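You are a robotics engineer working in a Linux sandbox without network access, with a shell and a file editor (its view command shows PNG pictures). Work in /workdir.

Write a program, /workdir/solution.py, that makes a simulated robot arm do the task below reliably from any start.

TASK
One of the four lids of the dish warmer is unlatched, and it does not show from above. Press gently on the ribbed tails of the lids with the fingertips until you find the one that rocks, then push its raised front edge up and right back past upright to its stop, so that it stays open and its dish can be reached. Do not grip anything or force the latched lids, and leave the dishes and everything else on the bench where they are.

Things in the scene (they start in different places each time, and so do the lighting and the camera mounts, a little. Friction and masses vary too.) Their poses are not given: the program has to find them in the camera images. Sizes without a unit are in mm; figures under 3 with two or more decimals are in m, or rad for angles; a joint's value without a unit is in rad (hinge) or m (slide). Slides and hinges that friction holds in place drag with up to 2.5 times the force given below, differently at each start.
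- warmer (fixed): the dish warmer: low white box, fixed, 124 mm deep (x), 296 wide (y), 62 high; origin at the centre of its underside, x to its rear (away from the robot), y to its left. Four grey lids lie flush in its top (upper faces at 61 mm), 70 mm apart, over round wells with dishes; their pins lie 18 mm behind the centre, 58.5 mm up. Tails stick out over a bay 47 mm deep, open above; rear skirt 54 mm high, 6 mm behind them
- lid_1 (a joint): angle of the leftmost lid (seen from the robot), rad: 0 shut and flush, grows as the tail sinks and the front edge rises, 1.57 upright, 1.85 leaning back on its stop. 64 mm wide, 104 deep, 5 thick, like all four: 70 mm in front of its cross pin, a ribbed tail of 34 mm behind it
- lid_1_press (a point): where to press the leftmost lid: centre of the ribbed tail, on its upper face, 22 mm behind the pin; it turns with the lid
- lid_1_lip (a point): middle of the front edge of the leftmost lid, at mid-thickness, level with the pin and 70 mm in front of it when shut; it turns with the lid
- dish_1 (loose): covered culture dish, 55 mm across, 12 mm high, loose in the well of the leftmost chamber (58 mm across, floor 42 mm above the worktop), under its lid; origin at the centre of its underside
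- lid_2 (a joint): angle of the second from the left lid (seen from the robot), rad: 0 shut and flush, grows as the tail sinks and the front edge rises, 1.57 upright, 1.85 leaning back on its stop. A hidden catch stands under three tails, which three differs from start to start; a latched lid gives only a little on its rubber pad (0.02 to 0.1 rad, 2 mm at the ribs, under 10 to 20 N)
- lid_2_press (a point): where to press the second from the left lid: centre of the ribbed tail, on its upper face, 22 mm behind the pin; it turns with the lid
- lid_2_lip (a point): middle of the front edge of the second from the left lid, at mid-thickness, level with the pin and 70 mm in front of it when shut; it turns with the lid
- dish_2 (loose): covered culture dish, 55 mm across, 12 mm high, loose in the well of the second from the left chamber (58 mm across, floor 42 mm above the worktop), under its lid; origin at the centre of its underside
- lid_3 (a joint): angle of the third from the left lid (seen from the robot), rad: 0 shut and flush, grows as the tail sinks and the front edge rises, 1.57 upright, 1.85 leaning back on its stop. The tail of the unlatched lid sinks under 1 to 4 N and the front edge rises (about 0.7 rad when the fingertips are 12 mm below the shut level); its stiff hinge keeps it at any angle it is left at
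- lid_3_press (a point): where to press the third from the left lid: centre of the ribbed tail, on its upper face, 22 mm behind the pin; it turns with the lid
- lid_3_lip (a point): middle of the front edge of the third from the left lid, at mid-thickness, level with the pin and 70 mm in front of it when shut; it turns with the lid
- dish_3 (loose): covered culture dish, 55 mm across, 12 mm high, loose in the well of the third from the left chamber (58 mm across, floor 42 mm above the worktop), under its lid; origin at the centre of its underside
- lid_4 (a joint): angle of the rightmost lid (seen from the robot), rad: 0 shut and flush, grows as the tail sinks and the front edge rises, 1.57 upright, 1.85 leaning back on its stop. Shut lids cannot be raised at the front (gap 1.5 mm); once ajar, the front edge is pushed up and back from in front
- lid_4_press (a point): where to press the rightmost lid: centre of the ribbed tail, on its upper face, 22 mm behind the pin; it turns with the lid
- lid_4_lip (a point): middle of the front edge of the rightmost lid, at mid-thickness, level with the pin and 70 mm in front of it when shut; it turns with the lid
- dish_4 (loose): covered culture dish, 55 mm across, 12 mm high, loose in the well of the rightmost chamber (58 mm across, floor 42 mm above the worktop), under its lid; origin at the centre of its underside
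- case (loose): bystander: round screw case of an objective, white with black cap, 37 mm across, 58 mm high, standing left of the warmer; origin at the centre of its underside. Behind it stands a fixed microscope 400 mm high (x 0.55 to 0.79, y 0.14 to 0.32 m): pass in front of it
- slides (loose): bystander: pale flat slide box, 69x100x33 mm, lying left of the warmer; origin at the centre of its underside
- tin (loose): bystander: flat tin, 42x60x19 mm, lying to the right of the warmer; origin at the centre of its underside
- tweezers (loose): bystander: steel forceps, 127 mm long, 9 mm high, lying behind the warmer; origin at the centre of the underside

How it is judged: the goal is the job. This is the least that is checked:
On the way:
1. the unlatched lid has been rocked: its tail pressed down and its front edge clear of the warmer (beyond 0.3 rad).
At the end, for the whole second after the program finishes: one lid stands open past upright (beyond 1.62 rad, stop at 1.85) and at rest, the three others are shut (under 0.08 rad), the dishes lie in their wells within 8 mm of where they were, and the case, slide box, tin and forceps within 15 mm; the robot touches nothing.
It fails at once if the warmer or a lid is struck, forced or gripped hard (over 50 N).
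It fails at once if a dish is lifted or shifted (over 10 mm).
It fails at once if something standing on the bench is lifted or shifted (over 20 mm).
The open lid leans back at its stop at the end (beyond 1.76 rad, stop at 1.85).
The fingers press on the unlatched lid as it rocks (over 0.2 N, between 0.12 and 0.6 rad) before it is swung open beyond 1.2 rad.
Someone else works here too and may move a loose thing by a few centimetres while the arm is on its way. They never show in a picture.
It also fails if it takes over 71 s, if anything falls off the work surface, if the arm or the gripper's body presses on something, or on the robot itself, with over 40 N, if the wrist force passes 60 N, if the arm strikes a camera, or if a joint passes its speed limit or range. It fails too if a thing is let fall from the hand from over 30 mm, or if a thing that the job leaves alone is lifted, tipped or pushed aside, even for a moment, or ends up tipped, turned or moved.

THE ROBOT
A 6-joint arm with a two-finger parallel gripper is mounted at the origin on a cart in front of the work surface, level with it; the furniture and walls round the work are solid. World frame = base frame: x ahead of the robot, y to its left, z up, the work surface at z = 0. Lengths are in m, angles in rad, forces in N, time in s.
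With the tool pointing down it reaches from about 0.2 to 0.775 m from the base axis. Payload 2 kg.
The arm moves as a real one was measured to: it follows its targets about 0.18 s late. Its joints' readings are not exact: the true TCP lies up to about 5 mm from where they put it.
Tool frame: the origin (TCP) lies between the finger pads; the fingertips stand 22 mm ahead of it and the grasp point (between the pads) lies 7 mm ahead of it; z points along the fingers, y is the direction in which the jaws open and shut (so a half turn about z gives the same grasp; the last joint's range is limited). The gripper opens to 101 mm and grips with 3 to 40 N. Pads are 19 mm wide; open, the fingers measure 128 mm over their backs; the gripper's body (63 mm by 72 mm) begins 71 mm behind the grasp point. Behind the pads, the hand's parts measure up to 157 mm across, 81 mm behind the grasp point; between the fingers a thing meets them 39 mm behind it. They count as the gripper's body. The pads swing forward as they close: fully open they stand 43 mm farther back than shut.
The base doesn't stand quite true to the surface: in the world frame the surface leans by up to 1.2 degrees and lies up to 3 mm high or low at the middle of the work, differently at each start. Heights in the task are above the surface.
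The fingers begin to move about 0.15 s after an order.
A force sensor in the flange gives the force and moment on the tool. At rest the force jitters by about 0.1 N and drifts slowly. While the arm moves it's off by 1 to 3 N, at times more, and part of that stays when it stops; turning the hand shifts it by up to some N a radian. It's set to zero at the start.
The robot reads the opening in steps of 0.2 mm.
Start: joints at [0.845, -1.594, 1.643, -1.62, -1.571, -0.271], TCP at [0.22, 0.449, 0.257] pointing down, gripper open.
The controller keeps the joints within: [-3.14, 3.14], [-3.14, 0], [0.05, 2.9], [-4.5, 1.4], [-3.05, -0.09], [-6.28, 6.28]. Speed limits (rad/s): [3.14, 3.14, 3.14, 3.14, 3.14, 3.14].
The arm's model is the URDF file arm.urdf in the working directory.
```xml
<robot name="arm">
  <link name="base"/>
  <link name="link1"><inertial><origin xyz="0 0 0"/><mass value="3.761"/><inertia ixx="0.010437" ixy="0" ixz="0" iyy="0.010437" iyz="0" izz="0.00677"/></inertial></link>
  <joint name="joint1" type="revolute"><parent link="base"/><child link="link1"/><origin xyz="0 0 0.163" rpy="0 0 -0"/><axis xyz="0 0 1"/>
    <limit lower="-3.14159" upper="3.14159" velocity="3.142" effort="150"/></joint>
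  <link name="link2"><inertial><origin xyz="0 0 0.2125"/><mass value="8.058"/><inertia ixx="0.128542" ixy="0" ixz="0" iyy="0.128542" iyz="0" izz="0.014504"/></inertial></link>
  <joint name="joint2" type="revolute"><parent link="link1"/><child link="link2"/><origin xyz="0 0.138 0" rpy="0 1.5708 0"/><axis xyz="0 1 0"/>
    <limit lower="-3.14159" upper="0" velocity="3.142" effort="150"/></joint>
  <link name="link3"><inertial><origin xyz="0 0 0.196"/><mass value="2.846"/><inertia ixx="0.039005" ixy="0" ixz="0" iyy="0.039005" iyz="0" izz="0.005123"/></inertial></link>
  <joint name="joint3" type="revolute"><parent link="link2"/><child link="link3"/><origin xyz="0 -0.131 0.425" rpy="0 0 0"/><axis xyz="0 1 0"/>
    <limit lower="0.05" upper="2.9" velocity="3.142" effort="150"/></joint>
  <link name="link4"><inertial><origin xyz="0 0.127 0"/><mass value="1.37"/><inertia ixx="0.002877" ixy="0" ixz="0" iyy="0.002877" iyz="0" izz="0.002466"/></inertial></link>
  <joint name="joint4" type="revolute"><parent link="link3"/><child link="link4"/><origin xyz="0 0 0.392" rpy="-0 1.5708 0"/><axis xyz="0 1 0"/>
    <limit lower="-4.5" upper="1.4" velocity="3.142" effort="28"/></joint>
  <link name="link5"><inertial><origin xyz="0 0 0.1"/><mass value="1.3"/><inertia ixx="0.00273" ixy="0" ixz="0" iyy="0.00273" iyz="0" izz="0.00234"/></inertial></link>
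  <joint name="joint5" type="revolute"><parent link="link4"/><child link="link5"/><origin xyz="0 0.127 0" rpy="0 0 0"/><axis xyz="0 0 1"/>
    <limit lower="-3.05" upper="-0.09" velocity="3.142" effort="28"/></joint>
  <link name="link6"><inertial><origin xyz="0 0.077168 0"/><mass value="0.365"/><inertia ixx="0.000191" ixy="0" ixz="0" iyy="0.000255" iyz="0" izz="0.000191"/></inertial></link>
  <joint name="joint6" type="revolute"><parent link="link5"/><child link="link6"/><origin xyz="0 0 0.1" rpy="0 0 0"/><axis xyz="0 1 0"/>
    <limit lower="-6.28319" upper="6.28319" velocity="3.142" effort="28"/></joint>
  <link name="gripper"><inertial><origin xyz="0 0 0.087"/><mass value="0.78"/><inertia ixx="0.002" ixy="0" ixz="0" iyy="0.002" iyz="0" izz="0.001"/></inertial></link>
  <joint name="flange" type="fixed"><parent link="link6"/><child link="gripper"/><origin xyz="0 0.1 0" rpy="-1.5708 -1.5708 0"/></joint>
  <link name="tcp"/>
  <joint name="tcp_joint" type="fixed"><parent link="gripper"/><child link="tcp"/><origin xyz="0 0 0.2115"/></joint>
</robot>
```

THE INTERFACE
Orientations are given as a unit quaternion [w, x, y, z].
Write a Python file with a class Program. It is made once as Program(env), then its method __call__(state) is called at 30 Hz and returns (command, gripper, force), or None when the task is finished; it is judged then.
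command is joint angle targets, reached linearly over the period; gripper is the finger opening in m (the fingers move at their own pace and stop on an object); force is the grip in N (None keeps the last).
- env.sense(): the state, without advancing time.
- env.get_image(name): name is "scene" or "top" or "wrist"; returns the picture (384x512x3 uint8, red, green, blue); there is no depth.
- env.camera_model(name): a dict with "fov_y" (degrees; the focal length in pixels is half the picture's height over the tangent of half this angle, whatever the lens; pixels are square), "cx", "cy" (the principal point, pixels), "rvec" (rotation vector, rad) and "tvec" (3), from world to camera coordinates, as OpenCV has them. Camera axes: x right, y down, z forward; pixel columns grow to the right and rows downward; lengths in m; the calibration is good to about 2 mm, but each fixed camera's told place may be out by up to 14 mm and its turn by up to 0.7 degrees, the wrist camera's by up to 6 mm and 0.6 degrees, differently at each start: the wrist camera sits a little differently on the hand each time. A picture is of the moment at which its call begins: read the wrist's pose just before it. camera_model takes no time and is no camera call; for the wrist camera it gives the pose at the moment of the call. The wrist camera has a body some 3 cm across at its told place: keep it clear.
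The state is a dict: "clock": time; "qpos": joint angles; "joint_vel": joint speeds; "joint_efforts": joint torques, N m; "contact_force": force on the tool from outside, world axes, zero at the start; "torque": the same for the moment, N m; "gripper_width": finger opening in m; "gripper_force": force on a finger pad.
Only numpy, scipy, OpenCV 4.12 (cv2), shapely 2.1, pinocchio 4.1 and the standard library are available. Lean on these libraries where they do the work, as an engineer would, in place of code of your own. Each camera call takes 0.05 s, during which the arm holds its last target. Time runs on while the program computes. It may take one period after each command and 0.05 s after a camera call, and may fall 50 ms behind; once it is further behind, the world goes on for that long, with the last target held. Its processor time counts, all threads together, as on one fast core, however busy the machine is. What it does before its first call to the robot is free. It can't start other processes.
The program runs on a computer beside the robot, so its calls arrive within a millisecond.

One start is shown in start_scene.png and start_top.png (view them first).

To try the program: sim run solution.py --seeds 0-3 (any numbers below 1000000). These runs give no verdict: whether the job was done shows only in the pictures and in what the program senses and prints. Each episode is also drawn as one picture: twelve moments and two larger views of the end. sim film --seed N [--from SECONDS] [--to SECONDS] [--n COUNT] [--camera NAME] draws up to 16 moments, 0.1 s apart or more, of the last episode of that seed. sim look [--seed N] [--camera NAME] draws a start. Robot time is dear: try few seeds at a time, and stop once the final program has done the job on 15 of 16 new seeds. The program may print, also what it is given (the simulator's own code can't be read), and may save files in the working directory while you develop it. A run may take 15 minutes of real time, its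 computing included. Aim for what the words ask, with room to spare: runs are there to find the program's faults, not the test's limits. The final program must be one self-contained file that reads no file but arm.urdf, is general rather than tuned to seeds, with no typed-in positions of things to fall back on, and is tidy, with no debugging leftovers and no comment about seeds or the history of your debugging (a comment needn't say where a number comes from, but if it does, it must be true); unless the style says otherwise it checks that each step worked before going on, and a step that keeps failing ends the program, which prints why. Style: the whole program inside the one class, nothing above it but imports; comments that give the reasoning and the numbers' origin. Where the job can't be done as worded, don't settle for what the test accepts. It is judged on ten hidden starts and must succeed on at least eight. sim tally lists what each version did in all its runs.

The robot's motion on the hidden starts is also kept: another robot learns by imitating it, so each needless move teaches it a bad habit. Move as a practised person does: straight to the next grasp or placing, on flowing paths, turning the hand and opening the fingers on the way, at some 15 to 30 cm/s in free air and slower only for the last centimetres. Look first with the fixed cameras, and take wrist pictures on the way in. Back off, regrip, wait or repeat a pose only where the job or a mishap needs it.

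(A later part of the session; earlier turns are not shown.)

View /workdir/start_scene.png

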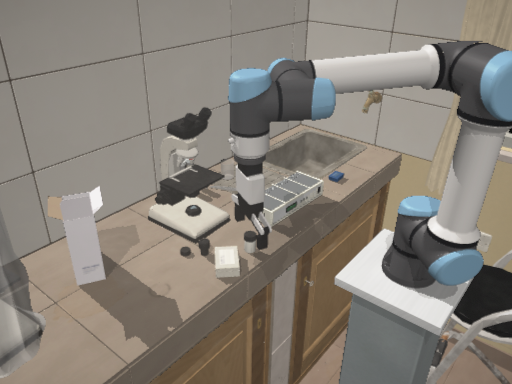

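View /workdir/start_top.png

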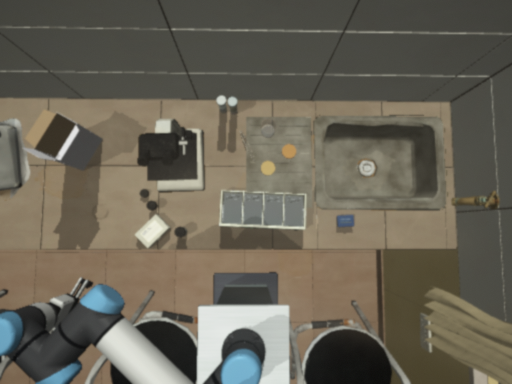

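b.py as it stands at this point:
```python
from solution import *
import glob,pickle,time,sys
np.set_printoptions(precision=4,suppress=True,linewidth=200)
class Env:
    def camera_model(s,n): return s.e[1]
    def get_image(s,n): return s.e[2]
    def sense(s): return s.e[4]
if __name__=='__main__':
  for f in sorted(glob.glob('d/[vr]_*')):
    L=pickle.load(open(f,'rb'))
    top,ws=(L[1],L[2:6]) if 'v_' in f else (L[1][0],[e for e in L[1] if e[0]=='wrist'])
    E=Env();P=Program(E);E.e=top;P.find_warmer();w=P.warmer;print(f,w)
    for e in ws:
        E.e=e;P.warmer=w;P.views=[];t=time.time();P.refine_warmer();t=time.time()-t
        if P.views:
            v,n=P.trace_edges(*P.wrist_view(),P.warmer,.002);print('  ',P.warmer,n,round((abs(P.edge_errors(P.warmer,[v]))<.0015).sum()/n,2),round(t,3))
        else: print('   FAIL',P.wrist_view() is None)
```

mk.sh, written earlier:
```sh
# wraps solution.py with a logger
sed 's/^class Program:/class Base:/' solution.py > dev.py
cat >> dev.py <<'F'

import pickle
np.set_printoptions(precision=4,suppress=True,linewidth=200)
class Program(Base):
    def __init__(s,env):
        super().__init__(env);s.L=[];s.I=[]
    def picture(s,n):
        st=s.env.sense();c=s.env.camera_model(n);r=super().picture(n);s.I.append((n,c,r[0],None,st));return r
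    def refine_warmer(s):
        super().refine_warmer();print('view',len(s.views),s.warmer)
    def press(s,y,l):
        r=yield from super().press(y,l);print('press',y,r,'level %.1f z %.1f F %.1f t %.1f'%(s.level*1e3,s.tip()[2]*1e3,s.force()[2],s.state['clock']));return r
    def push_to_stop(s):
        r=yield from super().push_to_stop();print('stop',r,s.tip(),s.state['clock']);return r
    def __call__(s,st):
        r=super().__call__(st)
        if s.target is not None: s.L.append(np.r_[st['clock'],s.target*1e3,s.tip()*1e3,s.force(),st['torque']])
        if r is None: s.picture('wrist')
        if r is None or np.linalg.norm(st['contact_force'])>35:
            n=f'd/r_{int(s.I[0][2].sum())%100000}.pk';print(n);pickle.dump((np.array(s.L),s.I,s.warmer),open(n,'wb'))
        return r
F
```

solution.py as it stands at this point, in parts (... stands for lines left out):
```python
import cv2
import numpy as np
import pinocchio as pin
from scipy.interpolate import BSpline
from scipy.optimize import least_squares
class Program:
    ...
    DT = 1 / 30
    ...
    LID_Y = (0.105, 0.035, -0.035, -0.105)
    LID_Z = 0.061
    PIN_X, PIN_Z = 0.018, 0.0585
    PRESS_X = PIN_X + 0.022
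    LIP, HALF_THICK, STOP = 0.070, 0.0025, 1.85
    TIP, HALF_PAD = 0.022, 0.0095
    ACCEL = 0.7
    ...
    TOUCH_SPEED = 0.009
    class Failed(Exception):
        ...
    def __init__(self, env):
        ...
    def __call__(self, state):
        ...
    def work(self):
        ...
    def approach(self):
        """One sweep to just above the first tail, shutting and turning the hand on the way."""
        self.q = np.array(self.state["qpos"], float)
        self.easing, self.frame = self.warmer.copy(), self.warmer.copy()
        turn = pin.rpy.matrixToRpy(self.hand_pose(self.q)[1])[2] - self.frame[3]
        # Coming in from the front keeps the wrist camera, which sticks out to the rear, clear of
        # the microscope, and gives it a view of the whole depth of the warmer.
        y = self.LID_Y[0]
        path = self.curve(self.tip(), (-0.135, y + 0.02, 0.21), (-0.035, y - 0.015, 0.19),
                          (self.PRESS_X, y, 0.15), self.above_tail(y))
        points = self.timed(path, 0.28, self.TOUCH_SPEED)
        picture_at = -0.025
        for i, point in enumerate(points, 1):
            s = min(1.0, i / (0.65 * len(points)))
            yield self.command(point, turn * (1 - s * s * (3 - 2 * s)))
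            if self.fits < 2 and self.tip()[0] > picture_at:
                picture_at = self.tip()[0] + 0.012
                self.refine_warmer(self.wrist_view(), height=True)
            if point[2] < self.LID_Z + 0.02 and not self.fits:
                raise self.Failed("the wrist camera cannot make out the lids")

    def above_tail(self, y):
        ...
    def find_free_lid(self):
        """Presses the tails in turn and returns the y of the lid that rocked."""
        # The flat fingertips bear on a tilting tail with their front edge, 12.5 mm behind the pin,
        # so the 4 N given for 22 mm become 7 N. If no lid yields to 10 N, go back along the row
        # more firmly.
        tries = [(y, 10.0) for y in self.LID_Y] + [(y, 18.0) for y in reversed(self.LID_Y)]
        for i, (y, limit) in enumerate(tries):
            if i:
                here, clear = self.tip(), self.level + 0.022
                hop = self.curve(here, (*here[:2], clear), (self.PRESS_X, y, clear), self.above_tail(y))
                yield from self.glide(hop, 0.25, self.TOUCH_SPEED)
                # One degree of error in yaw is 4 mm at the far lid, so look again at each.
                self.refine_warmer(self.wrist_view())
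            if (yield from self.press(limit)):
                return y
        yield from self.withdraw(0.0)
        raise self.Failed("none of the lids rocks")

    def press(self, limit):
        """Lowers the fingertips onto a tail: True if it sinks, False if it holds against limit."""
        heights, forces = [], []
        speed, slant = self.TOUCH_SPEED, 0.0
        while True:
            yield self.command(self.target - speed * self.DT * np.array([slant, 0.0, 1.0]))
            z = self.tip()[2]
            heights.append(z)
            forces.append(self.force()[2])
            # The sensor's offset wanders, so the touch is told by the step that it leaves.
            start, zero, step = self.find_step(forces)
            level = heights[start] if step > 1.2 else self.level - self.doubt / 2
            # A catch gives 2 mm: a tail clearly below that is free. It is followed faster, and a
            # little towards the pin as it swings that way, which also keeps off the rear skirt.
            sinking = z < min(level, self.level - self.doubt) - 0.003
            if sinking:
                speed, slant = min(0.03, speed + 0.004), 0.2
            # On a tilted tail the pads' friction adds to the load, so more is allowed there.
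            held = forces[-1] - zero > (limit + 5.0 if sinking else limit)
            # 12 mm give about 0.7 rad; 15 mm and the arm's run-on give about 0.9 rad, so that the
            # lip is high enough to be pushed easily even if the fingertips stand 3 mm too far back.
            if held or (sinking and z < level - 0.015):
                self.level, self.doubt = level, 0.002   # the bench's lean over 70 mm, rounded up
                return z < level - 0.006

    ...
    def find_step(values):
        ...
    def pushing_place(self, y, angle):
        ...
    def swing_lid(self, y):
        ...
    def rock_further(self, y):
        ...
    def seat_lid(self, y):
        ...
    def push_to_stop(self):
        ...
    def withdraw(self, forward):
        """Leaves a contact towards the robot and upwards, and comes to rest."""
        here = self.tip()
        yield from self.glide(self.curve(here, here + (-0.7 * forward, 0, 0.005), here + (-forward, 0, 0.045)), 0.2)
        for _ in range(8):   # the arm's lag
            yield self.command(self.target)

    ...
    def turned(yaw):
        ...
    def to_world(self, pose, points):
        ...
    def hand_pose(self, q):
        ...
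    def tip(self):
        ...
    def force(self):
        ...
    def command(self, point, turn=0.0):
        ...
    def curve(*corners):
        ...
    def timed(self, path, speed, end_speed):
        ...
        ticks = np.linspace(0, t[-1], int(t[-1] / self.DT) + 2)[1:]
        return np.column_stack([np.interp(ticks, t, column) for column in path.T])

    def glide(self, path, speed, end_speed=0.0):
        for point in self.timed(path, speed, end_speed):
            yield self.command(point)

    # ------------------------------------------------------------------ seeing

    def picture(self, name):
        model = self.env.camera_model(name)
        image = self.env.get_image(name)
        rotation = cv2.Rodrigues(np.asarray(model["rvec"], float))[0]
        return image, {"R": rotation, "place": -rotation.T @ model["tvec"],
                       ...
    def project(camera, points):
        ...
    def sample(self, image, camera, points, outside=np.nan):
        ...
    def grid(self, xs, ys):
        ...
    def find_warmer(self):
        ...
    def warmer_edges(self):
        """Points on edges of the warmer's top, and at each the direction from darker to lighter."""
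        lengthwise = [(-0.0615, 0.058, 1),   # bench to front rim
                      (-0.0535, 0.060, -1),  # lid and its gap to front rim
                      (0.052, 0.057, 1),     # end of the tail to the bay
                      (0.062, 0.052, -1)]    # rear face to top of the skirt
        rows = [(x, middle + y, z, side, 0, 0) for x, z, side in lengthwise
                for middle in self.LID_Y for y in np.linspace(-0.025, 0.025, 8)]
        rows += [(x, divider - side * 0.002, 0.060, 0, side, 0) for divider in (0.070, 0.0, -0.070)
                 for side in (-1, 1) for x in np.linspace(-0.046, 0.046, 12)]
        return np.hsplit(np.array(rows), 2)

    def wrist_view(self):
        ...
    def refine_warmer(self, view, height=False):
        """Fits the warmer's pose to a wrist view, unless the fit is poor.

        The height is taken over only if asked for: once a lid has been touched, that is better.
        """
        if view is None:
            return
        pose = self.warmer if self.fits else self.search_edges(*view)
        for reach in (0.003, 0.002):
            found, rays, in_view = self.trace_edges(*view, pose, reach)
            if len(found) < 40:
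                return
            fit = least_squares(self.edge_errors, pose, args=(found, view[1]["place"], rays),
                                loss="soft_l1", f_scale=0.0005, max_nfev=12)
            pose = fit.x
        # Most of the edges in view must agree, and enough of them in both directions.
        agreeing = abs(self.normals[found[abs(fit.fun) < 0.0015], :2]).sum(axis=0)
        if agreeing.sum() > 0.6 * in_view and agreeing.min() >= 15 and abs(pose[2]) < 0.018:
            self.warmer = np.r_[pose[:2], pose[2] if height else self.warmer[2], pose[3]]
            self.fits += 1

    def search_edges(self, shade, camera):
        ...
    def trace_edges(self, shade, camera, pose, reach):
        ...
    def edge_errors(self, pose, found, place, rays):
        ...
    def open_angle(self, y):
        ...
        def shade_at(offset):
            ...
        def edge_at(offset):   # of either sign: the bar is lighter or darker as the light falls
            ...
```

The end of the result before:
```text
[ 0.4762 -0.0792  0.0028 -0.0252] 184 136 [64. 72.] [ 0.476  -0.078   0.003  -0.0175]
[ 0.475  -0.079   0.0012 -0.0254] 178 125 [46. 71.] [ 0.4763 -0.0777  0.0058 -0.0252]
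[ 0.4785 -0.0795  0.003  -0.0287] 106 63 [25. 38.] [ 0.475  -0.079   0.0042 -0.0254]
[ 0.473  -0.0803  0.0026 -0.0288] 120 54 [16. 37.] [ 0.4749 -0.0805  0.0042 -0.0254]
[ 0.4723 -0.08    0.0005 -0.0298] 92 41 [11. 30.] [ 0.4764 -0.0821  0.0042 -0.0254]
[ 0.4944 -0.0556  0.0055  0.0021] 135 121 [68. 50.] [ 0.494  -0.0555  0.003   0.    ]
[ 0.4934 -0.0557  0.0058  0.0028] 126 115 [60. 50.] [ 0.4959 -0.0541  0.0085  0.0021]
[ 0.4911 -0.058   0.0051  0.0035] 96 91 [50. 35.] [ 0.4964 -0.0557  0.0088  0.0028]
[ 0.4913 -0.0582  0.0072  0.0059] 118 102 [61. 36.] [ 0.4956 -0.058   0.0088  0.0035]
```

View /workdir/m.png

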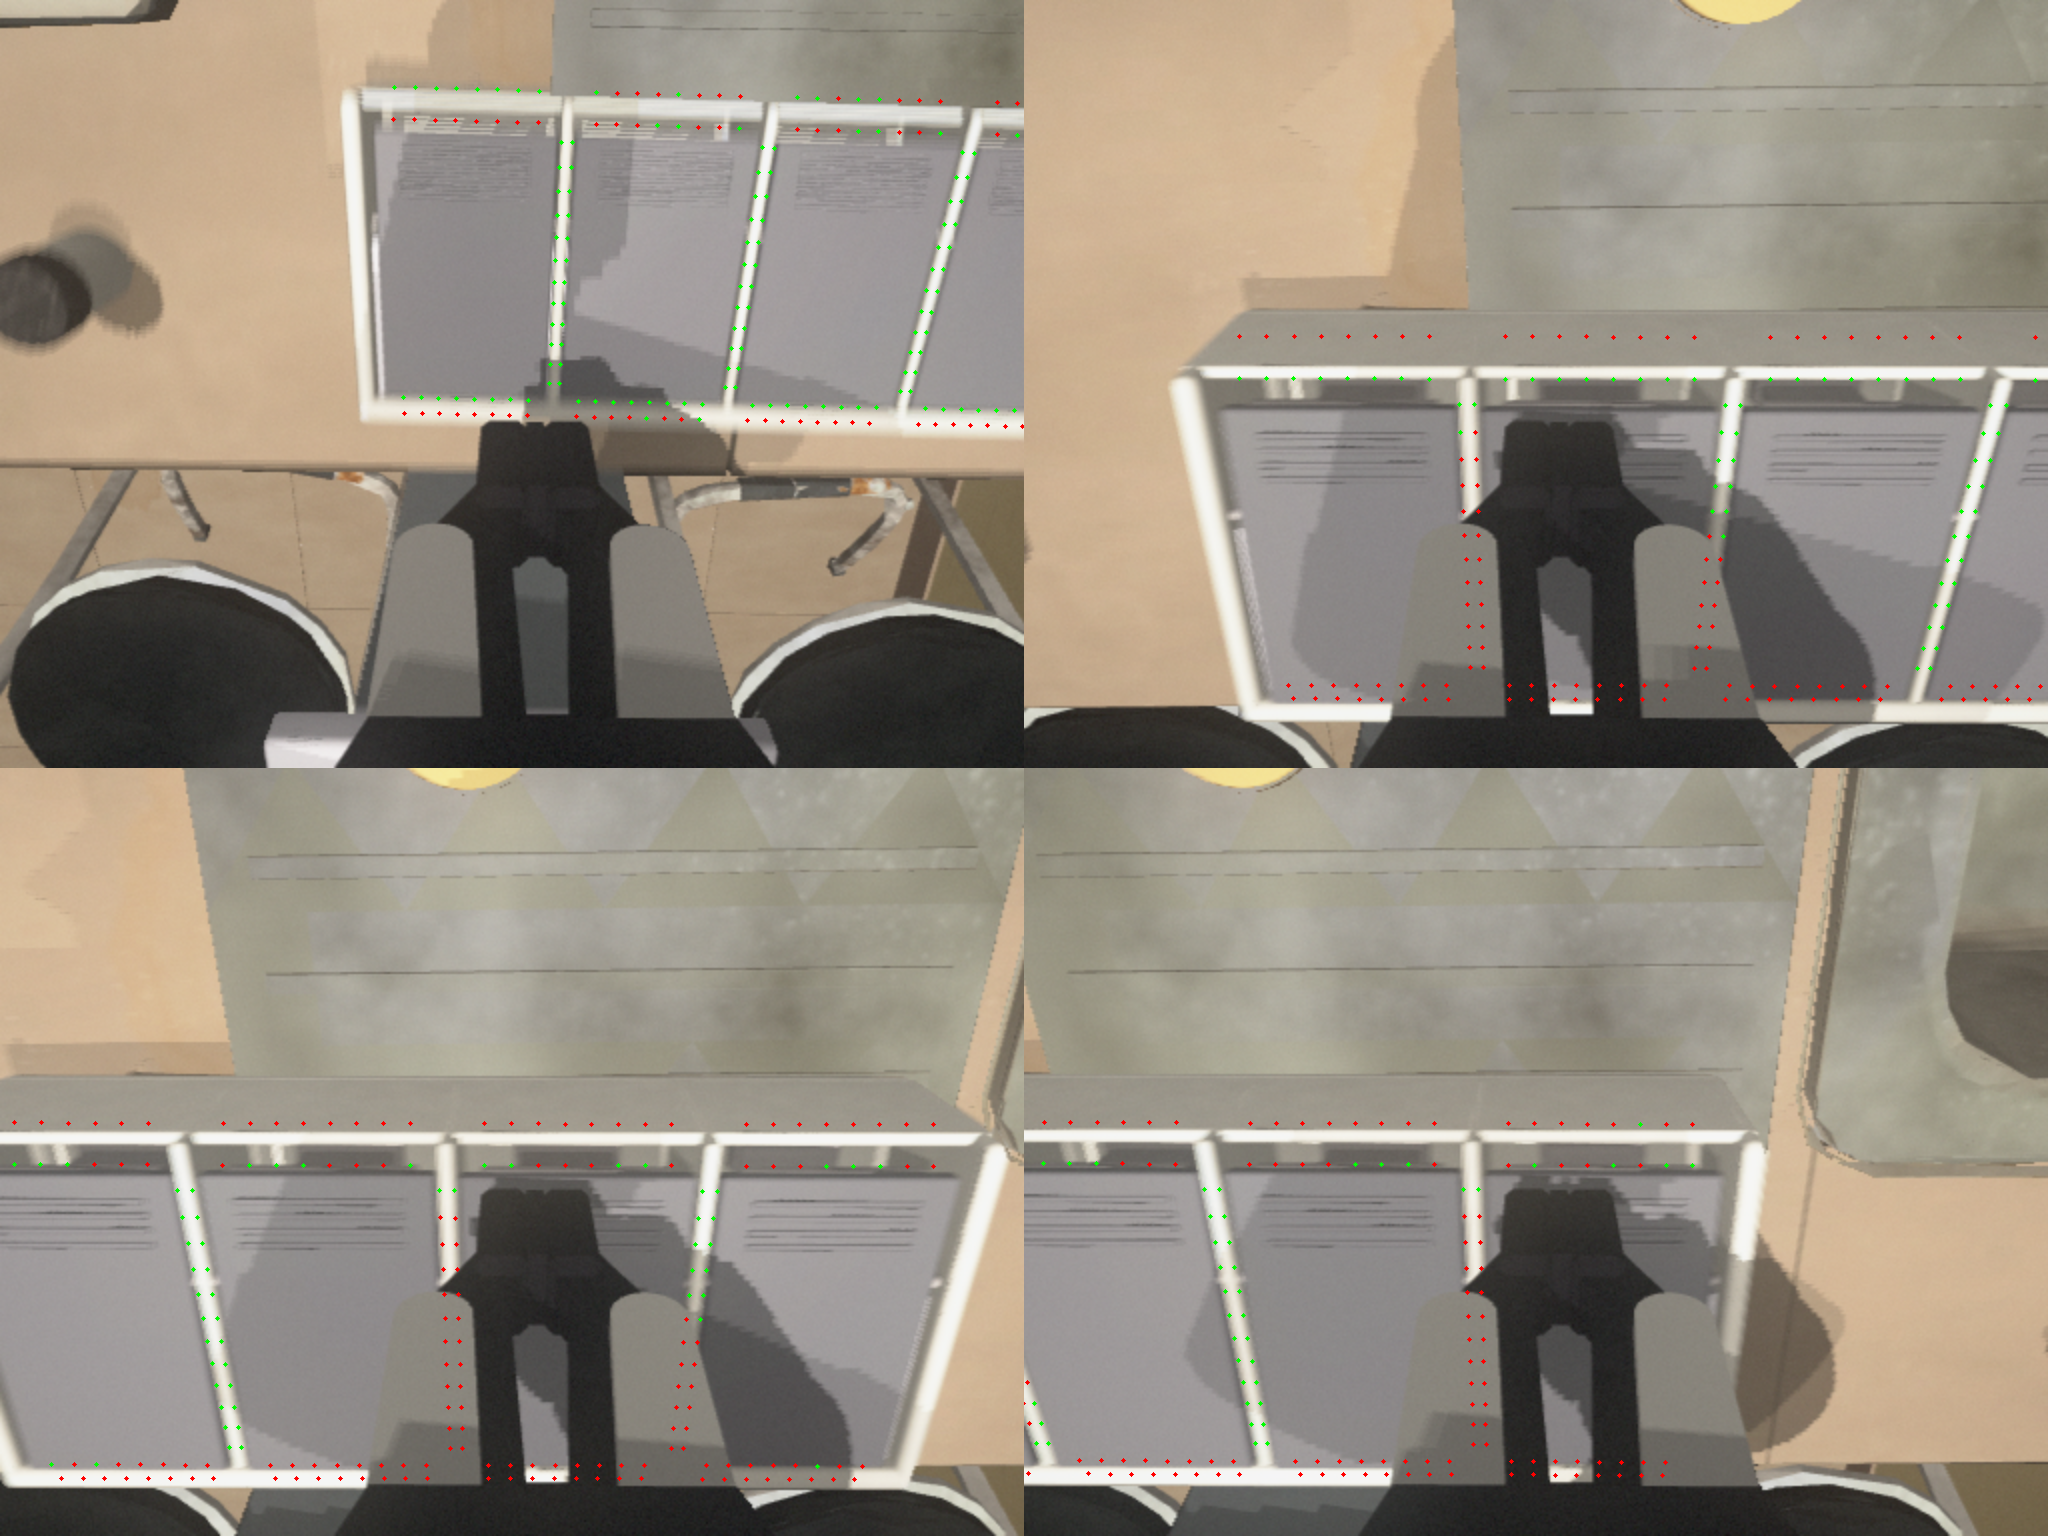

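```bash
cd /workdir; python3 - <<'E'
s=open('solution.py').read()
def rep(a,b):
    global s
    assert s.count(a)==1,a
    s=s.replace(a,b)
rep('''                # One degree of error in yaw is 4 mm at the far lid, so look again at each.
                self.refine_warmer(self.wrist_view())
''','')
rep('''                      (0.052, 0.057, 1),     # end of the tail to the bay
''','''                      (0.051, 0.060, -1),    # end of the tail to its upper face
                      (0.058, 0.053, 1),     # bay to top of the skirt
''')
rep("for reach in (0.003, 0.002):","for reach in (0.006, 0.003, 0.002):")
rep('''        points = self.timed(path, 0.28, self.TOUCH_SPEED)
''','''        # Slower over the warmer, where the pictures are taken: in dim light they blur.
        points = self.timed(path, np.where(path[:, 0] < -0.045, 0.28, 0.16), self.TOUCH_SPEED)
''')
rep("(0.65 * len(points))","(0.58 * len(points))")
rep('''            if point[2] < self.LID_Z + 0.02 and not self.fits:
                raise self.Failed("the wrist camera cannot make out the lids")
''','''            if point[2] < self.LID_Z + 0.04 and not self.fits:   # last resort: a still picture
                yield from self.come_to_rest()
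                self.refine_warmer(self.wrist_view(), height=True)
                if not self.fits:
                    raise self.Failed("the wrist camera cannot make out the lids")
''')
rep('''        for _ in range(8):   # the arm's lag
            yield self.command(self.target)
''','''        yield from self.come_to_rest()
''')
rep('''    # ------------------------------------------------------------------ seeing''','''    def come_to_rest(self):
        """Holds the target until the lagging arm has caught up."""
        for _ in range(8):
            yield self.command(self.target)

    # ------------------------------------------------------------------ seeing''')
rep('''            forces.append(self.force()[2])
''','''            forces.append(self.force()[2])
            # By now the lagging arm has slowed, just short of the tail. A sharp picture here takes
            # out the few mm by which blur can shift the earlier ones.
            if len(forces) == 5:
                self.refine_warmer(self.wrist_view())
''')
open('solution.py','w').write(s)
E
cat > e5.py <<'E'
from b import *
np.set_printoptions(precision=2)
for f in sorted(glob.glob('d/[vr]_*')):
    L=pickle.load(open(f,'rb'))
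    top,ws=(L[1],L[2:6]) if 'v_' in f else (L[1][0],[e for e in L[1] if e[0]=='wrist'])
    E=Env();P=Program(E);E.e=top;P.find_warmer();print(f)
    for k,e in enumerate(ws):
        E.e=e;v=P.wrist_view();n=P.fits;P.refine_warmer(v,True)
        fo,r,iv=P.trace_edges(*v,P.warmer,.002);er=P.edge_errors(P.warmer,fo,v[1]['place'],r);ok=abs(er)<.0015
        print('  ',P.fits>n,P.warmer*1e3,'%.2f'%(ok.sum()/iv),[(int((ok&(fo//32==j)).sum()),round(float(np.median(np.r_[0,er[fo//32==j]]))*1e3,1)) for j in range(5)])
E
python3 e5.py
```

```text
d/r_38236.pk
   True [ 472.62 -130.01   -1.2    92.65] 0.96 [(29, -0.5), (25, -0.8), (24, -0.3), (21, -0.6), (25, 0.0)]
   True [ 472.67 -129.71   -1.11   92.1 ] 0.94 [(19, -0.8), (20, -0.7), (17, -0.1), (25, 0.2), (25, 0.3)]
   True [ 472.6  -130.29   -1.75   91.27] 0.93 [(19, -0.8), (18, -0.5), (16, 0.0), (22, 0.2), (24, 0.0)]
d/r_59363.pk
   True [470.25 -78.78   3.32 -28.52] 0.77 [(28, -0.4), (1, -1.5), (13, 0.4), (26, 0.0), (22, -0.5)]
   True [472.06 -78.33   2.98 -41.25] 0.67 [(14, -0.8), (1, -1.6), (17, -0.2), (20, -0.8), (13, -1.3)]
   True [470.41 -79.68   2.42 -28.99] 0.93 [(0, -1.5), (8, -0.7), (20, -0.8), (25, -0.0), (25, 0.5)]
   True [471.03 -80.19   2.43 -26.59] 0.89 [(1, -0.6), (10, -0.0), (21, -0.8), (30, 0.0), (30, 0.5)]
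   True [471.79 -80.96   2.74 -28.69] 0.82 [(2, -1.3), (8, 0.0), (5, -1.5), (22, 0.2), (22, 0.5)]
   True [472.18 -80.2    2.93 -28.16] 0.95 [(20, -1.0), (20, -0.2), (17, -0.3), (24, 0.5), (24, 0.5)]
   True [472.12 -80.13   2.77 -29.07] 0.97 [(20, -0.5), (20, -0.0), (20, -0.3), (24, 0.3), (24, 0.2)]
d/r_63086.pk
   True [493.88 -55.89   5.     3.06] 0.77 [(0, -1.7), (18, -0.3), (21, 0.5), (4, -0.8), (22, -0.3)]
   True [493.27 -55.71   5.9    4.48] 0.77 [(3, -1.5), (14, -0.4), (21, -0.0), (3, -0.5), (22, -0.0)]
   True [491.69 -57.63   5.75   4.63] 0.94 [(1, 0.4), (7, 0.0), (18, -0.7), (23, 0.0), (24, 0.8)]
   True [491.88 -58.17   7.46   5.04] 0.91 [(0, -1.5), (12, 0.5), (27, -0.8), (30, 0.0), (30, 0.5)]
   True [492.08 -56.97   8.49   4.49] 0.94 [(23, -0.8), (24, -0.5), (24, -0.3), (30, 0.3), (32, 0.5)]
   True [492.05 -57.19   8.72   4.01] 0.95 [(23, -1.0), (24, -0.2), (24, -0.3), (31, 0.3), (32, 0.5)]
d/r_68823.pk
   True [ 501.97 -113.32    0.55   33.24] 0.94 [(28, -0.2), (27, -0.2), (24, -0.2), (13, 0.2), (24, 0.5)]
   True [ 501.44 -113.69    0.69   32.66] 1.00 [(19, -0.3), (20, -0.7), (24, -0.2), (24, -0.0), (24, 0.2)]
   True [ 500.69 -114.51    0.22   32.22] 0.95 [(18, -0.5), (20, -0.2), (20, -0.7), (22, -0.0), (24, 0.0)]
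   True [ 500.52 -114.39   -0.25   32.48] 0.95 [(19, -0.8), (20, -0.5), (20, -0.5), (21, 0.0), (24, 0.2)]
d/r_77572.pk
   True [ 490.47 -121.36    2.66 -196.93] 0.88 [(13, -1.0), (24, -0.5), (24, -0.5), (20, -0.4), (24, -0.0)]
   True [ 490.38 -122.23    0.78 -197.22] 0.84 [(3, -1.5), (19, -0.6), (17, -0.3), (20, 0.2), (24, 0.5)]
   True [ 490.26 -122.27    1.32 -201.98] 0.82 [(5, -1.5), (18, -0.3), (12, -0.3), (24, 0.5), (24, 0.5)]
   True [ 490.32 -122.25    0.87 -200.26] 0.80 [(3, -1.3), (16, -0.0), (14, -0.8), (24, 0.2), (24, 0.7)]
d/r_85287.pk
   True [486.65 -59.93   4.36 176.13] 0.99 [(25, -1.0), (24, -0.7), (21, 0.2), (22, 0.2), (22, -0.0)]
   True [486.6  -59.29   4.65 174.48] 0.97 [(16, -1.1), (17, -0.7), (22, -0.3), (22, 0.3), (22, 0.5)]
   True [487.42 -61.57   5.11 173.46] 0.93 [(17, -1.2), (19, -0.9), (16, -0.4), (24, 0.5), (24, 0.5)]
d/r_87257.pk
   True [ 472.68 -132.08   -1.84   31.28] 0.84 [(7, -1.4), (24, -0.7), (24, 0.3), (9, -0.1), (24, -0.2)]
   True [ 472.43 -131.95   -2.13   30.31] 0.88 [(10, -1.5), (17, -0.5), (24, -0.3), (14, -0.3), (24, 0.0)]
   True [ 473.07 -133.22   -0.8    31.51] 0.93 [(24, -0.7), (24, -0.5), (24, -0.2), (29, 0.3), (32, 0.5)]
d/v_0.467_-0.141.pk
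   True [ 473.29 -130.37   -0.29   89.17] 0.96 [(28, -0.5), (31, -0.5), (0, 0.0), (0, 0.0), (0, 0.0)]
   True [ 473.09 -130.45   -0.96   92.85] 0.92 [(21, -0.7), (25, -0.8), (26, -0.0), (30, 0.0), (32, 0.2)]
   True [ 472.89 -130.58   -1.4    93.02] 0.88 [(11, -0.8), (17, -1.2), (23, -0.2), (30, 0.0), (32, 0.5)]
   True [ 472.41 -131.03   -1.72   95.27] 0.88 [(9, -0.8), (6, -1.4), (25, -0.5), (27, 0.0), (29, 0.5)]
d/v_0.473_-0.057.pk
   True [483.48 -64.47   2.13  18.01] 0.98 [(29, -0.2), (28, -0.5), (0, 0.0), (0, 0.0), (0, 0.0)]
   True [484.02 -64.92   3.11  16.75] 0.98 [(25, -0.5), (30, -0.3), (30, -0.0), (30, 0.2), (30, 0.3)]
   True [483.84 -64.78   3.25  17.66] 0.97 [(20, -1.0), (20, -0.5), (29, -1.0), (23, -0.7), (29, 0.2)]
   True [483.99 -65.4    2.7   17.29] 0.89 [(3, -1.5), (13, -0.0), (26, -1.0), (18, 0.0), (26, 0.3)]
d/v_0.491_-0.072.pk
   True [494.52 -75.11  -1.68 -94.46] 0.99 [(29, -0.2), (30, -0.5), (0, 0.0), (0, 0.0), (0, 0.0)]
   True [496.29 -74.86  -0.07 -94.94] 0.96 [(22, -0.8), (24, -0.3), (31, -0.2), (24, 0.2), (31, 0.2)]
   True [496.39 -74.52  -0.4  -94.46] 0.97 [(15, -0.8), (17, -0.6), (30, -0.5), (30, 0.2), (30, 0.5)]
   True [495.32 -74.48  -0.97 -93.35] 0.95 [(9, -1.0), (9, -1.2), (27, -0.7), (27, -0.5), (27, 0.3)]
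```

```bash
cd /workdir; sed -i 's/(-0.0615, 0.058, 1),  /(-0.062, 0.058, 1),   /; s/(-0.0535, 0.060, -1), /(-0.053, 0.060, -1),  /' solution.py; sed -n 1,225p solution.py; sim run solution.py --seeds 200-205
```

```text
import cv2
import numpy as np
import pinocchio as pin
from scipy.interpolate import BSpline
from scipy.optimize import least_squares


class Program:
    """Finds the unlatched lid of the dish warmer by touch and swings it back to its stop.

    The top camera places the warmer roughly and wrist pictures taken on the way in place it
    finely. The shut fingers, pointing down, press the tails from left to right (the arm comes
    from the left) until one sinks, then pass over the raised lid and push it open from in front.

    Units are m, rad, N and s. A pose is (x, y, z, yaw). Paths are those of the fingertips, in the
    warmer's frame. The steps are generators that yield one command per period.
    """

    DT = 1 / 30

    # Sizes from the task description.
    LID_Y = (0.105, 0.035, -0.035, -0.105)
    LID_Z = 0.061
    PIN_X, PIN_Z = 0.018, 0.0585
    PRESS_X = PIN_X + 0.022
    LIP, HALF_THICK, STOP = 0.070, 0.0025, 1.85
    TIP, HALF_PAD = 0.022, 0.0095

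    ACCEL = 0.7
    # A catch or the stop feels about 10 N/mm stiff and the arm runs on for about 0.1 s after
    # it is called back, so meeting one at this speed overshoots by less than 10 N.
    TOUCH_SPEED = 0.009

    class Failed(Exception):
        """A step cannot be completed; the message says why."""

    def __init__(self, env):
        cv2.setNumThreads(1)
        self.env = env
        self.model = pin.buildModelFromUrdf("arm.urdf")
        self.data = self.model.createData()
        self.tcp = self.model.getFrameId("tcp")
        self.edges, self.normals = self.warmer_edges()
        self.state = None
        self.q = self.target = None       # last command: joints, fingertips
        self.warmer = None                # best estimate of the warmer's pose
        self.easing = self.frame = None   # the same smoothed once and twice, to steer by
        self.fits = 0                     # wrist pictures that the pose has been fitted to
        self.level = self.LID_Z           # height of the shut lids, updated by touch
        self.doubt = 0.006                # its uncertainty: at first the wrist camera's 6 mm
        self.job = self.work()

    def __call__(self, state):
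        self.state = state
        return next(self.job, None)

    # ------------------------------------------------------------------ the job

    def work(self):
        try:
            self.find_warmer()
            yield from self.approach()
            y = yield from self.find_free_lid()
            if not (yield from self.swing_lid(y)):
                print("The lid jammed; rocking it further.")
                yield from self.rock_further(y)
                if not (yield from self.swing_lid(y)):
                    raise self.Failed("the lid jams on its way up")
            evidence = yield from self.seat_lid(y)
            print(f"Lid {self.LID_Y.index(y) + 1} stands open ({evidence}).")
        except self.Failed as why:
            print("Giving up:", why)

    def approach(self):
        """One sweep to just above the first tail, shutting and turning the hand on the way."""
        self.q = np.array(self.state["qpos"], float)
        self.easing, self.frame = self.warmer.copy(), self.warmer.copy()
        turn = pin.rpy.matrixToRpy(self.hand_pose(self.q)[1])[2] - self.frame[3]
        # Coming in from the front keeps the wrist camera, which sticks out to the rear, clear of
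        # the microscope, and gives it a view of the whole depth of the warmer.
        y = self.LID_Y[0]
        path = self.curve(self.tip(), (-0.135, y + 0.02, 0.21), (-0.035, y - 0.015, 0.19),
                          (self.PRESS_X, y, 0.15), self.above_tail(y))
        # Slower over the warmer, where the pictures are taken: in dim light they blur.
        points = self.timed(path, np.where(path[:, 0] < -0.045, 0.28, 0.16), self.TOUCH_SPEED)
        picture_at = -0.025
        for i, point in enumerate(points, 1):
            s = min(1.0, i / (0.58 * len(points)))
            yield self.command(point, turn * (1 - s * s * (3 - 2 * s)))
            if self.fits < 2 and self.tip()[0] > picture_at:
                picture_at = self.tip()[0] + 0.012
                self.refine_warmer(self.wrist_view(), height=True)
            if point[2] < self.LID_Z + 0.04 and not self.fits:   # last resort: a still picture
                yield from self.come_to_rest()
                self.refine_warmer(self.wrist_view(), height=True)
                if not self.fits:
                    raise self.Failed("the wrist camera cannot make out the lids")

    def above_tail(self, y):
        return self.PRESS_X, y, self.level + self.doubt + 0.002

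    def find_free_lid(self):
        """Presses the tails in turn and returns the y of the lid that rocked."""
        # The flat fingertips bear on a tilting tail with their front edge, 12.5 mm behind the pin,
        # so the 4 N given for 22 mm become 7 N. If no lid yields to 10 N, go back along the row
        # more firmly.
        tries = [(y, 10.0) for y in self.LID_Y] + [(y, 18.0) for y in reversed(self.LID_Y)]
        for i, (y, limit) in enumerate(tries):
            if i:
                here, clear = self.tip(), self.level + 0.022
                hop = self.curve(here, (*here[:2], clear), (self.PRESS_X, y, clear), self.above_tail(y))
                yield from self.glide(hop, 0.25, self.TOUCH_SPEED)
            if (yield from self.press(limit)):
                return y
        yield from self.withdraw(0.0)
        raise self.Failed("none of the lids rocks")

    def press(self, limit):
        """Lowers the fingertips onto a tail: True if it sinks, False if it holds against limit."""
        heights, forces = [], []
        speed, slant = self.TOUCH_SPEED, 0.0
        while True:
            yield self.command(self.target - speed * self.DT * np.array([slant, 0.0, 1.0]))
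            z = self.tip()[2]
            heights.append(z)
            forces.append(self.force()[2])
            # By now the lagging arm has slowed, just short of the tail. A sharp picture here takes
            # out the few mm by which blur can shift the earlier ones.
            if len(forces) == 5:
                self.refine_warmer(self.wrist_view())
            # The sensor's offset wanders, so the touch is told by the step that it leaves.
            start, zero, step = self.find_step(forces)
            level = heights[start] if step > 1.2 else self.level - self.doubt / 2
            # A catch gives 2 mm: a tail clearly below that is free. It is followed faster, and a
            # little towards the pin as it swings that way, which also keeps off the rear skirt.
            sinking = z < min(level, self.level - self.doubt) - 0.003
            if sinking:
                speed, slant = min(0.03, speed + 0.004), 0.2
            # On a tilted tail the pads' friction adds to the load, so more is allowed there.
            held = forces[-1] - zero > (limit + 5.0 if sinking else limit)
            # 12 mm give about 0.7 rad; 15 mm and the arm's run-on give about 0.9 rad, so that the
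            # lip is high enough to be pushed easily even if the fingertips stand 3 mm too far back.
            if held or (sinking and z < level - 0.015):
                self.level, self.doubt = level, 0.002   # the bench's lean over 70 mm, rounded up
                return z < level - 0.006

    @staticmethod
    def find_step(values):
        """Least-squares fit of one upward step: its index, the mean before it and its size."""
        n = len(values)
        if n < 6:
            return 0, values[0], 0.0
        splits, sums = np.arange(5, n), np.cumsum(values)
        before = sums[splits - 1] / splits
        steps = (sums[-1] - sums[splits - 1]) / (n - splits) - before
        best = np.argmax(steps * np.sqrt(splits * (n - splits)))
        return splits[best], before[best], steps[best]

    def pushing_place(self, y, angle):
        """Where the fingertips are when the pads' rear side meets the lip of a lid at this angle."""
        # The pads grip well: on a low lid, a lip that had to slide up them would jam. So they
        # start 24 mm below the lip and climb faster than it, and their friction helps to lift it.
        overlap = np.interp(angle, (0.6, 1.4), (0.024, 0.013))
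        return np.array([self.PIN_X - self.LIP * np.cos(angle) - self.HALF_THICK * np.sin(angle) - self.HALF_PAD,
                         y, self.PIN_Z + self.LIP * np.sin(angle) - overlap + self.level - self.LID_Z])

    def swing_lid(self, y):
        """Loops over the rocked lid and pushes its lip just past upright; False if it jams."""
        # The loop clears the lip of a lid rocked to anywhere between 0.6 and 1.1 rad.
        loop = [(x, y, self.level + z) for x, z in
                [(self.PRESS_X, 0.025), (0.018, 0.082), (-0.055, 0.082), (-0.072, 0.030), (-0.066, 0.008)]]
        arc = [self.pushing_place(y, angle) for angle in np.linspace(0.6, 1.70, 8)]
        path = self.curve(self.tip(), *loop, *arc)
        in_free_air = np.arange(len(path)) < np.argmin(path[:, 0])
        zero = None
        for point in self.timed(path, np.where(in_free_air, 0.22, 0.08), self.TOUCH_SPEED):
            yield self.command(point)
            if zero is None and self.tip()[0] < self.PIN_X:   # over the pin, touching nothing
                zero = self.force()
            if zero is not None and np.linalg.norm(self.force() - zero) > 9.0:
                yield from self.withdraw(0.03)
                return False
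        return True

    def rock_further(self, y):
        """After a jam: goes back over the lid and sinks its tail deeper and nearer to the pin."""
        here, x, clear = self.tip(), self.PRESS_X - 0.003, self.level + 0.09
        path = self.curve(here, (here[0], y, clear), (self.PIN_X, y, clear), (x, y, self.level + 0.04),
                          (x, y, self.level))
        yield from self.glide(path, 0.2, self.TOUCH_SPEED)
        zero = self.force()[2]
        while self.tip()[2] > self.level - 0.017 and self.force()[2] - zero < 15.0:
            yield self.command(self.target - (0, 0, self.TOUCH_SPEED * self.DT))

    def seat_lid(self, y):
        """Pushes the lid onto its stop, lets go and checks it; pushes again only if it is short."""
        ready = self.target
        for attempt in range(2):
            if attempt:
                here = self.tip()
                path = self.curve(here, (here[0] - 0.01, y, ready[2]), ready)
                yield from self.glide(path, 0.08, self.TOUCH_SPEED)
            felt = yield from self.push_to_stop()
            yield from self.withdraw(0.03)
            angle = self.open_angle(y)
            # The picture decides, as it is taken after letting go; failing that, the touch does.
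            if angle is None and felt:
                return "stop felt, lip not made out"
            if angle is not None and angle > self.STOP - 0.07:
                return f"seen at {angle:.2f} rad"
        raise self.Failed("the lid does not stand at its stop after two pushes")

    def push_to_stop(self):
        """Creeps to the rear; True if the lid is felt to meet its stop where that should be."""
        # Past upright it is the fingertips' rear edge that bears on the lid's underside.
        height = self.target[2] - (self.level - self.HALF_THICK)
        at_stop = self.PIN_X - height / np.tan(self.STOP) - self.HALF_THICK / np.sin(self.STOP) - self.HALF_PAD
        pushes = []
        while self.target[0] < at_stop + 0.010:
            yield self.command(self.target + (self.TOUCH_SPEED * self.DT, 0, 0))
            pushes.append(-self.force()[0])
            # The hinge drags evenly; only the stop makes the force climb.
            if pushes[-1] - np.median(pushes[-15:]) > 4.0:
                return self.tip()[0] > at_stop - 0.005
        return False
seed 200: ran (15.47 s)
  peaks (forces smoothed over 0.04 s; joint_speed as a share of its limit): {'wrist_N': 15.68, 'joint_speed': 0.27}
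  printed:
    Lid 4 stands open (seen at 1.82 rad).
seed 201: ran (15.53 s)
  peaks (forces smoothed over 0.04 s; joint_speed as a share of its limit): {'wrist_N': 16.3, 'joint_speed': 0.25}
  printed:
    Lid 4 stands open (seen at 1.84 rad).
seed 202: ran (11.78 s)
  peaks (forces smoothed over 0.04 s; joint_speed as a share of its limit): {'wrist_N': 7.91, 'joint_speed': 0.26}
  printed:
    Lid 1 stands open (seen at 1.84 rad).
seed 203: ran (15.13 s)
  peaks (forces smoothed over 0.04 s; joint_speed as a share of its limit): {'wrist_N': 16.9, 'joint_speed': 0.24}
  printed:
    Lid 4 stands open (seen at 1.83 rad).
seed 204: ran (12.47 s)
  peaks (forces smoothed over 0.04 s; joint_speed as a share of its limit): {'wrist_N': 15.84, 'joint_speed': 0.24}
  printed:
    Lid 2 stands open (seen at 1.85 rad).
seed 205: ran (16.03 s)
  peaks (forces smoothed over 0.04 s; joint_speed as a share of its limit): {'wrist_N': 16.45, 'joint_speed': 0.24}
  printed:
    Lid 4 stands open (seen at 1.84 rad).
seed 200 drawn, picture: /workdir/pics/film_30_200.png
seed 201 drawn, picture: /workdir/pics/film_30_201.png
seed 202 drawn, picture: /workdir/pics/film_30_202.png
seed 203 drawn, picture: /workdir/pics/film_30_203.png
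seed 204 drawn, picture: /workdir/pics/film_30_204.png
seed 205 drawn, picture: /workdir/pics/film_30_205.png
6 run
```

```bash
cd /workdir; sim tally | tail -8; ls pics | grep -E '_2[01][0-9]\.png'
```

```bash
cd /workdir; sim run solution.py --seeds 206-210 | grep -v drawn; sim run solution.py --seeds 211-215 | grep -v drawn; python3 -c "
import cv2,glob,numpy as np
T=[]
for s in range(200,216):
    im=cv2.imread(sorted(glob.glob(f'pics/film_*_{s}.png'))[-1]);t=np.hstack([cv2.resize(im[675:,:600],(320,240),interpolation=cv2.INTER_AREA),cv2.resize(im[775:1045,730:1060],(293,240),interpolation=cv2.INTER_AREA)]);cv2.putText(t,str(s),(4,16),0,.6,(0,0,255),2);T.append(t)
T+=[T[0]*0]*2
cv2.imwrite('m.png',np.vstack([np.hstack(T[i:i+3]) for i in range(0,18,3)]))"
```

View /workdir/m.png

```text
version 3, dev.py: 2 runs, on seeds 3-4; peak wrist force 63 N, highest fall 0 mm, largest shift of a thing to be left alone 0 mm
version 4, dev.py: 4 runs, on seeds 0-3; peak wrist force 15 N, highest fall 0 mm, largest shift of a thing to be left alone 0 mm
version 5, solution.py: 6 runs, on seeds 100-105; peak wrist force 32 N, highest fall 0 mm, largest shift of a thing to be left alone 0 mm
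version 6, dev.py: 2 runs, on seeds 100-101; peak wrist force 32 N, highest fall 0 mm, largest shift of a thing to be left alone 0 mm
version 7, dev2.py: 1 runs, on seeds 100; peak wrist force 37 N, highest fall 0 mm, largest shift of a thing to be left alone 0 mm
version 8, dev.py: 2 runs, on seeds 0,100; peak wrist force 14 N, highest fall 0 mm, largest shift of a thing to be left alone 0 mm
version 9, dev.py: 2 runs, on seeds 100,105; peak wrist force 15 N, highest fall 0 mm, largest shift of a thing to be left alone 0 mm
version 10, solution.py as it stands: 6 runs, on seeds 200-205; peak wrist force 17 N, highest fall 0 mm, largest shift of a thing to be left alone 0 mm
film_30_200.png
film_30_201.png
film_30_202.png
film_30_203.png
film_30_204.png
film_30_205.png
```

```text
seed 206: ran (14.12 s)
  peaks (forces smoothed over 0.04 s; joint_speed as a share of its limit): {'wrist_N': 15.47, 'joint_speed': 0.25}
  printed:
    Lid 3 stands open (seen at 1.81 rad).
seed 207: ran (11.72 s)
  peaks (forces smoothed over 0.04 s; joint_speed as a share of its limit): {'wrist_N': 7.85, 'joint_speed': 0.27}
  printed:
    Lid 1 stands open (seen at 1.85 rad).
seed 208: ran (11.68 s)
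  peaks (forces smoothed over 0.04 s; joint_speed as a share of its limit): {'wrist_N': 8.01, 'joint_speed': 0.24}
  printed:
    Lid 1 stands open (seen at 1.83 rad).
seed 209: ran (13.23 s)
  peaks (forces smoothed over 0.04 s; joint_speed as a share of its limit): {'wrist_N': 14.34, 'joint_speed': 0.24}
  printed:
    Lid 2 stands open (seen at 1.84 rad).
seed 210: ran (15.77 s)
  peaks (forces smoothed over 0.04 s; joint_speed as a share of its limit): {'wrist_N': 15.74, 'joint_speed': 0.26}
  printed:
    Lid 4 stands open (seen at 1.84 rad).
5 run
seed 211: ran (11.75 s)
  peaks (forces smoothed over 0.04 s; joint_speed as a share of its limit): {'wrist_N': 7.09, 'joint_speed': 0.27}
  printed:
    Lid 1 stands open (seen at 1.85 rad).
seed 212: ran (11.65 s)
  peaks (forces smoothed over 0.04 s; joint_speed as a share of its limit): {'wrist_N': 7.97, 'joint_speed': 0.27}
  printed:
    Lid 1 stands open (seen at 1.83 rad).
seed 213: ran (12.73 s)
  peaks (forces smoothed over 0.04 s; joint_speed as a share of its limit): {'wrist_N': 12.77, 'joint_speed': 0.28}
  printed:
    Lid 2 stands open (seen at 1.81 rad).
seed 214: ran (11.65 s)
  peaks (forces smoothed over 0.04 s; joint_speed as a share of its limit): {'wrist_N': 8.4, 'joint_speed': 0.29}
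  printed:
    Lid 1 stands open (seen at 1.83 rad).
seed 215: ran (11.78 s)
  peaks (forces smoothed over 0.04 s; joint_speed as a share of its limit): {'wrist_N': 6.73, 'joint_speed': 0.27}
  printed:
    Lid 1 stands open (seen at 1.87 rad).
5 run
```

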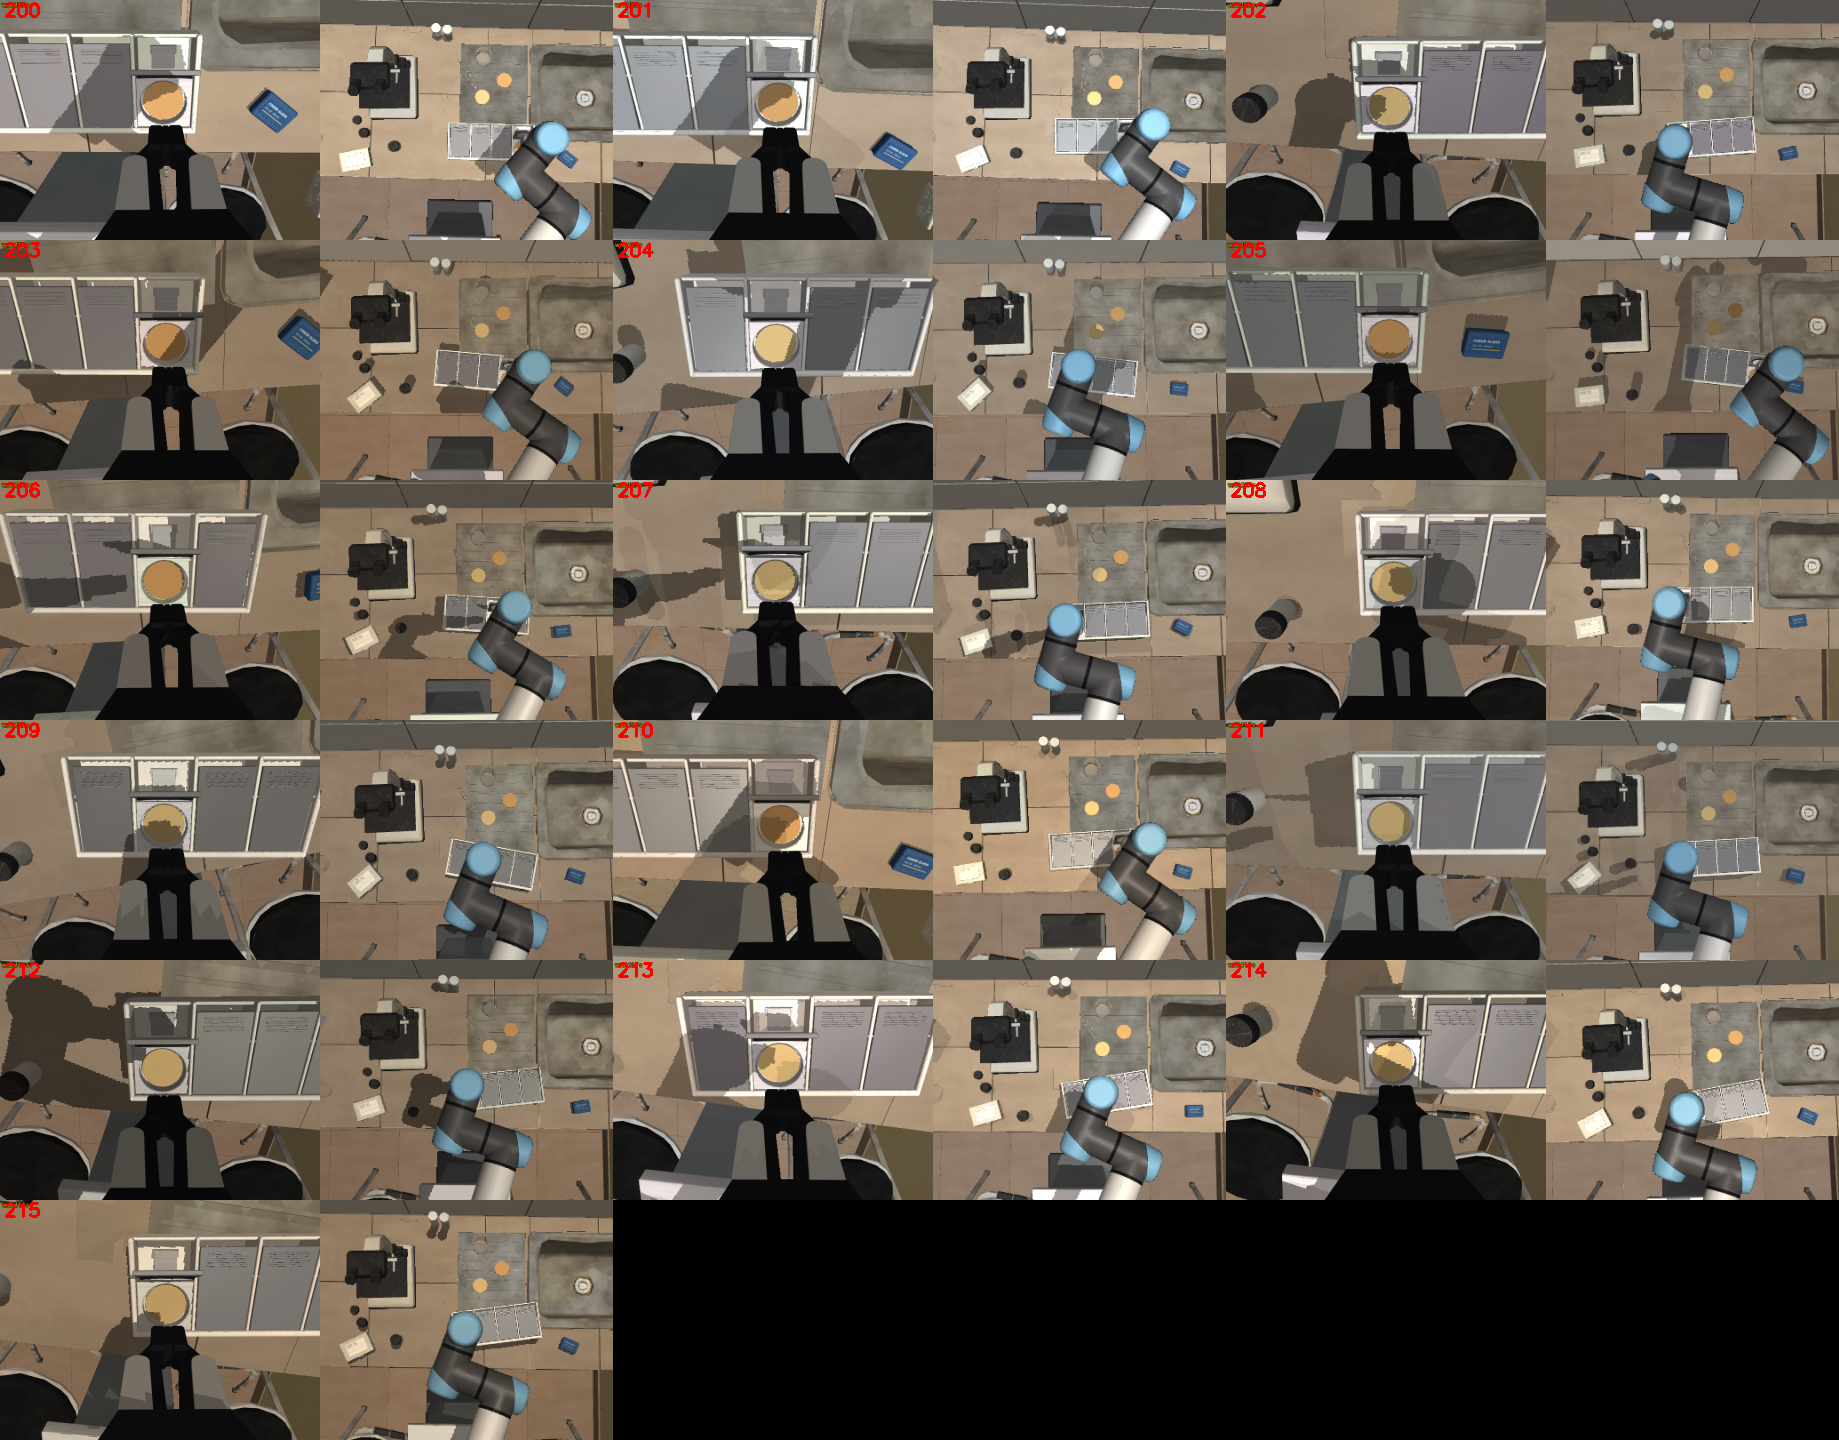

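```bash
cd /workdir; rm -rf d __pycache__ a.py b.py c.py e.py e[2-5].py f.py l.py pl.py p0.py p1.py dev.py dev2.py mk.sh m.png; ls; sim tally | tail -2; grep -niE 'seed|dbg|pickle' solution.py
```

```text
arm.urdf
pics
solution.py
start_scene.png
start_top.png
version 9, dev.py: 2 runs, on seeds 100,105; peak wrist force 15 N, highest fall 0 mm, largest shift of a thing to be left alone 0 mm
version 10, solution.py as it stands: 16 runs, on seeds 200-215; peak wrist force 17 N, highest fall 0 mm, largest shift of a thing to be left alone 0 mm
```

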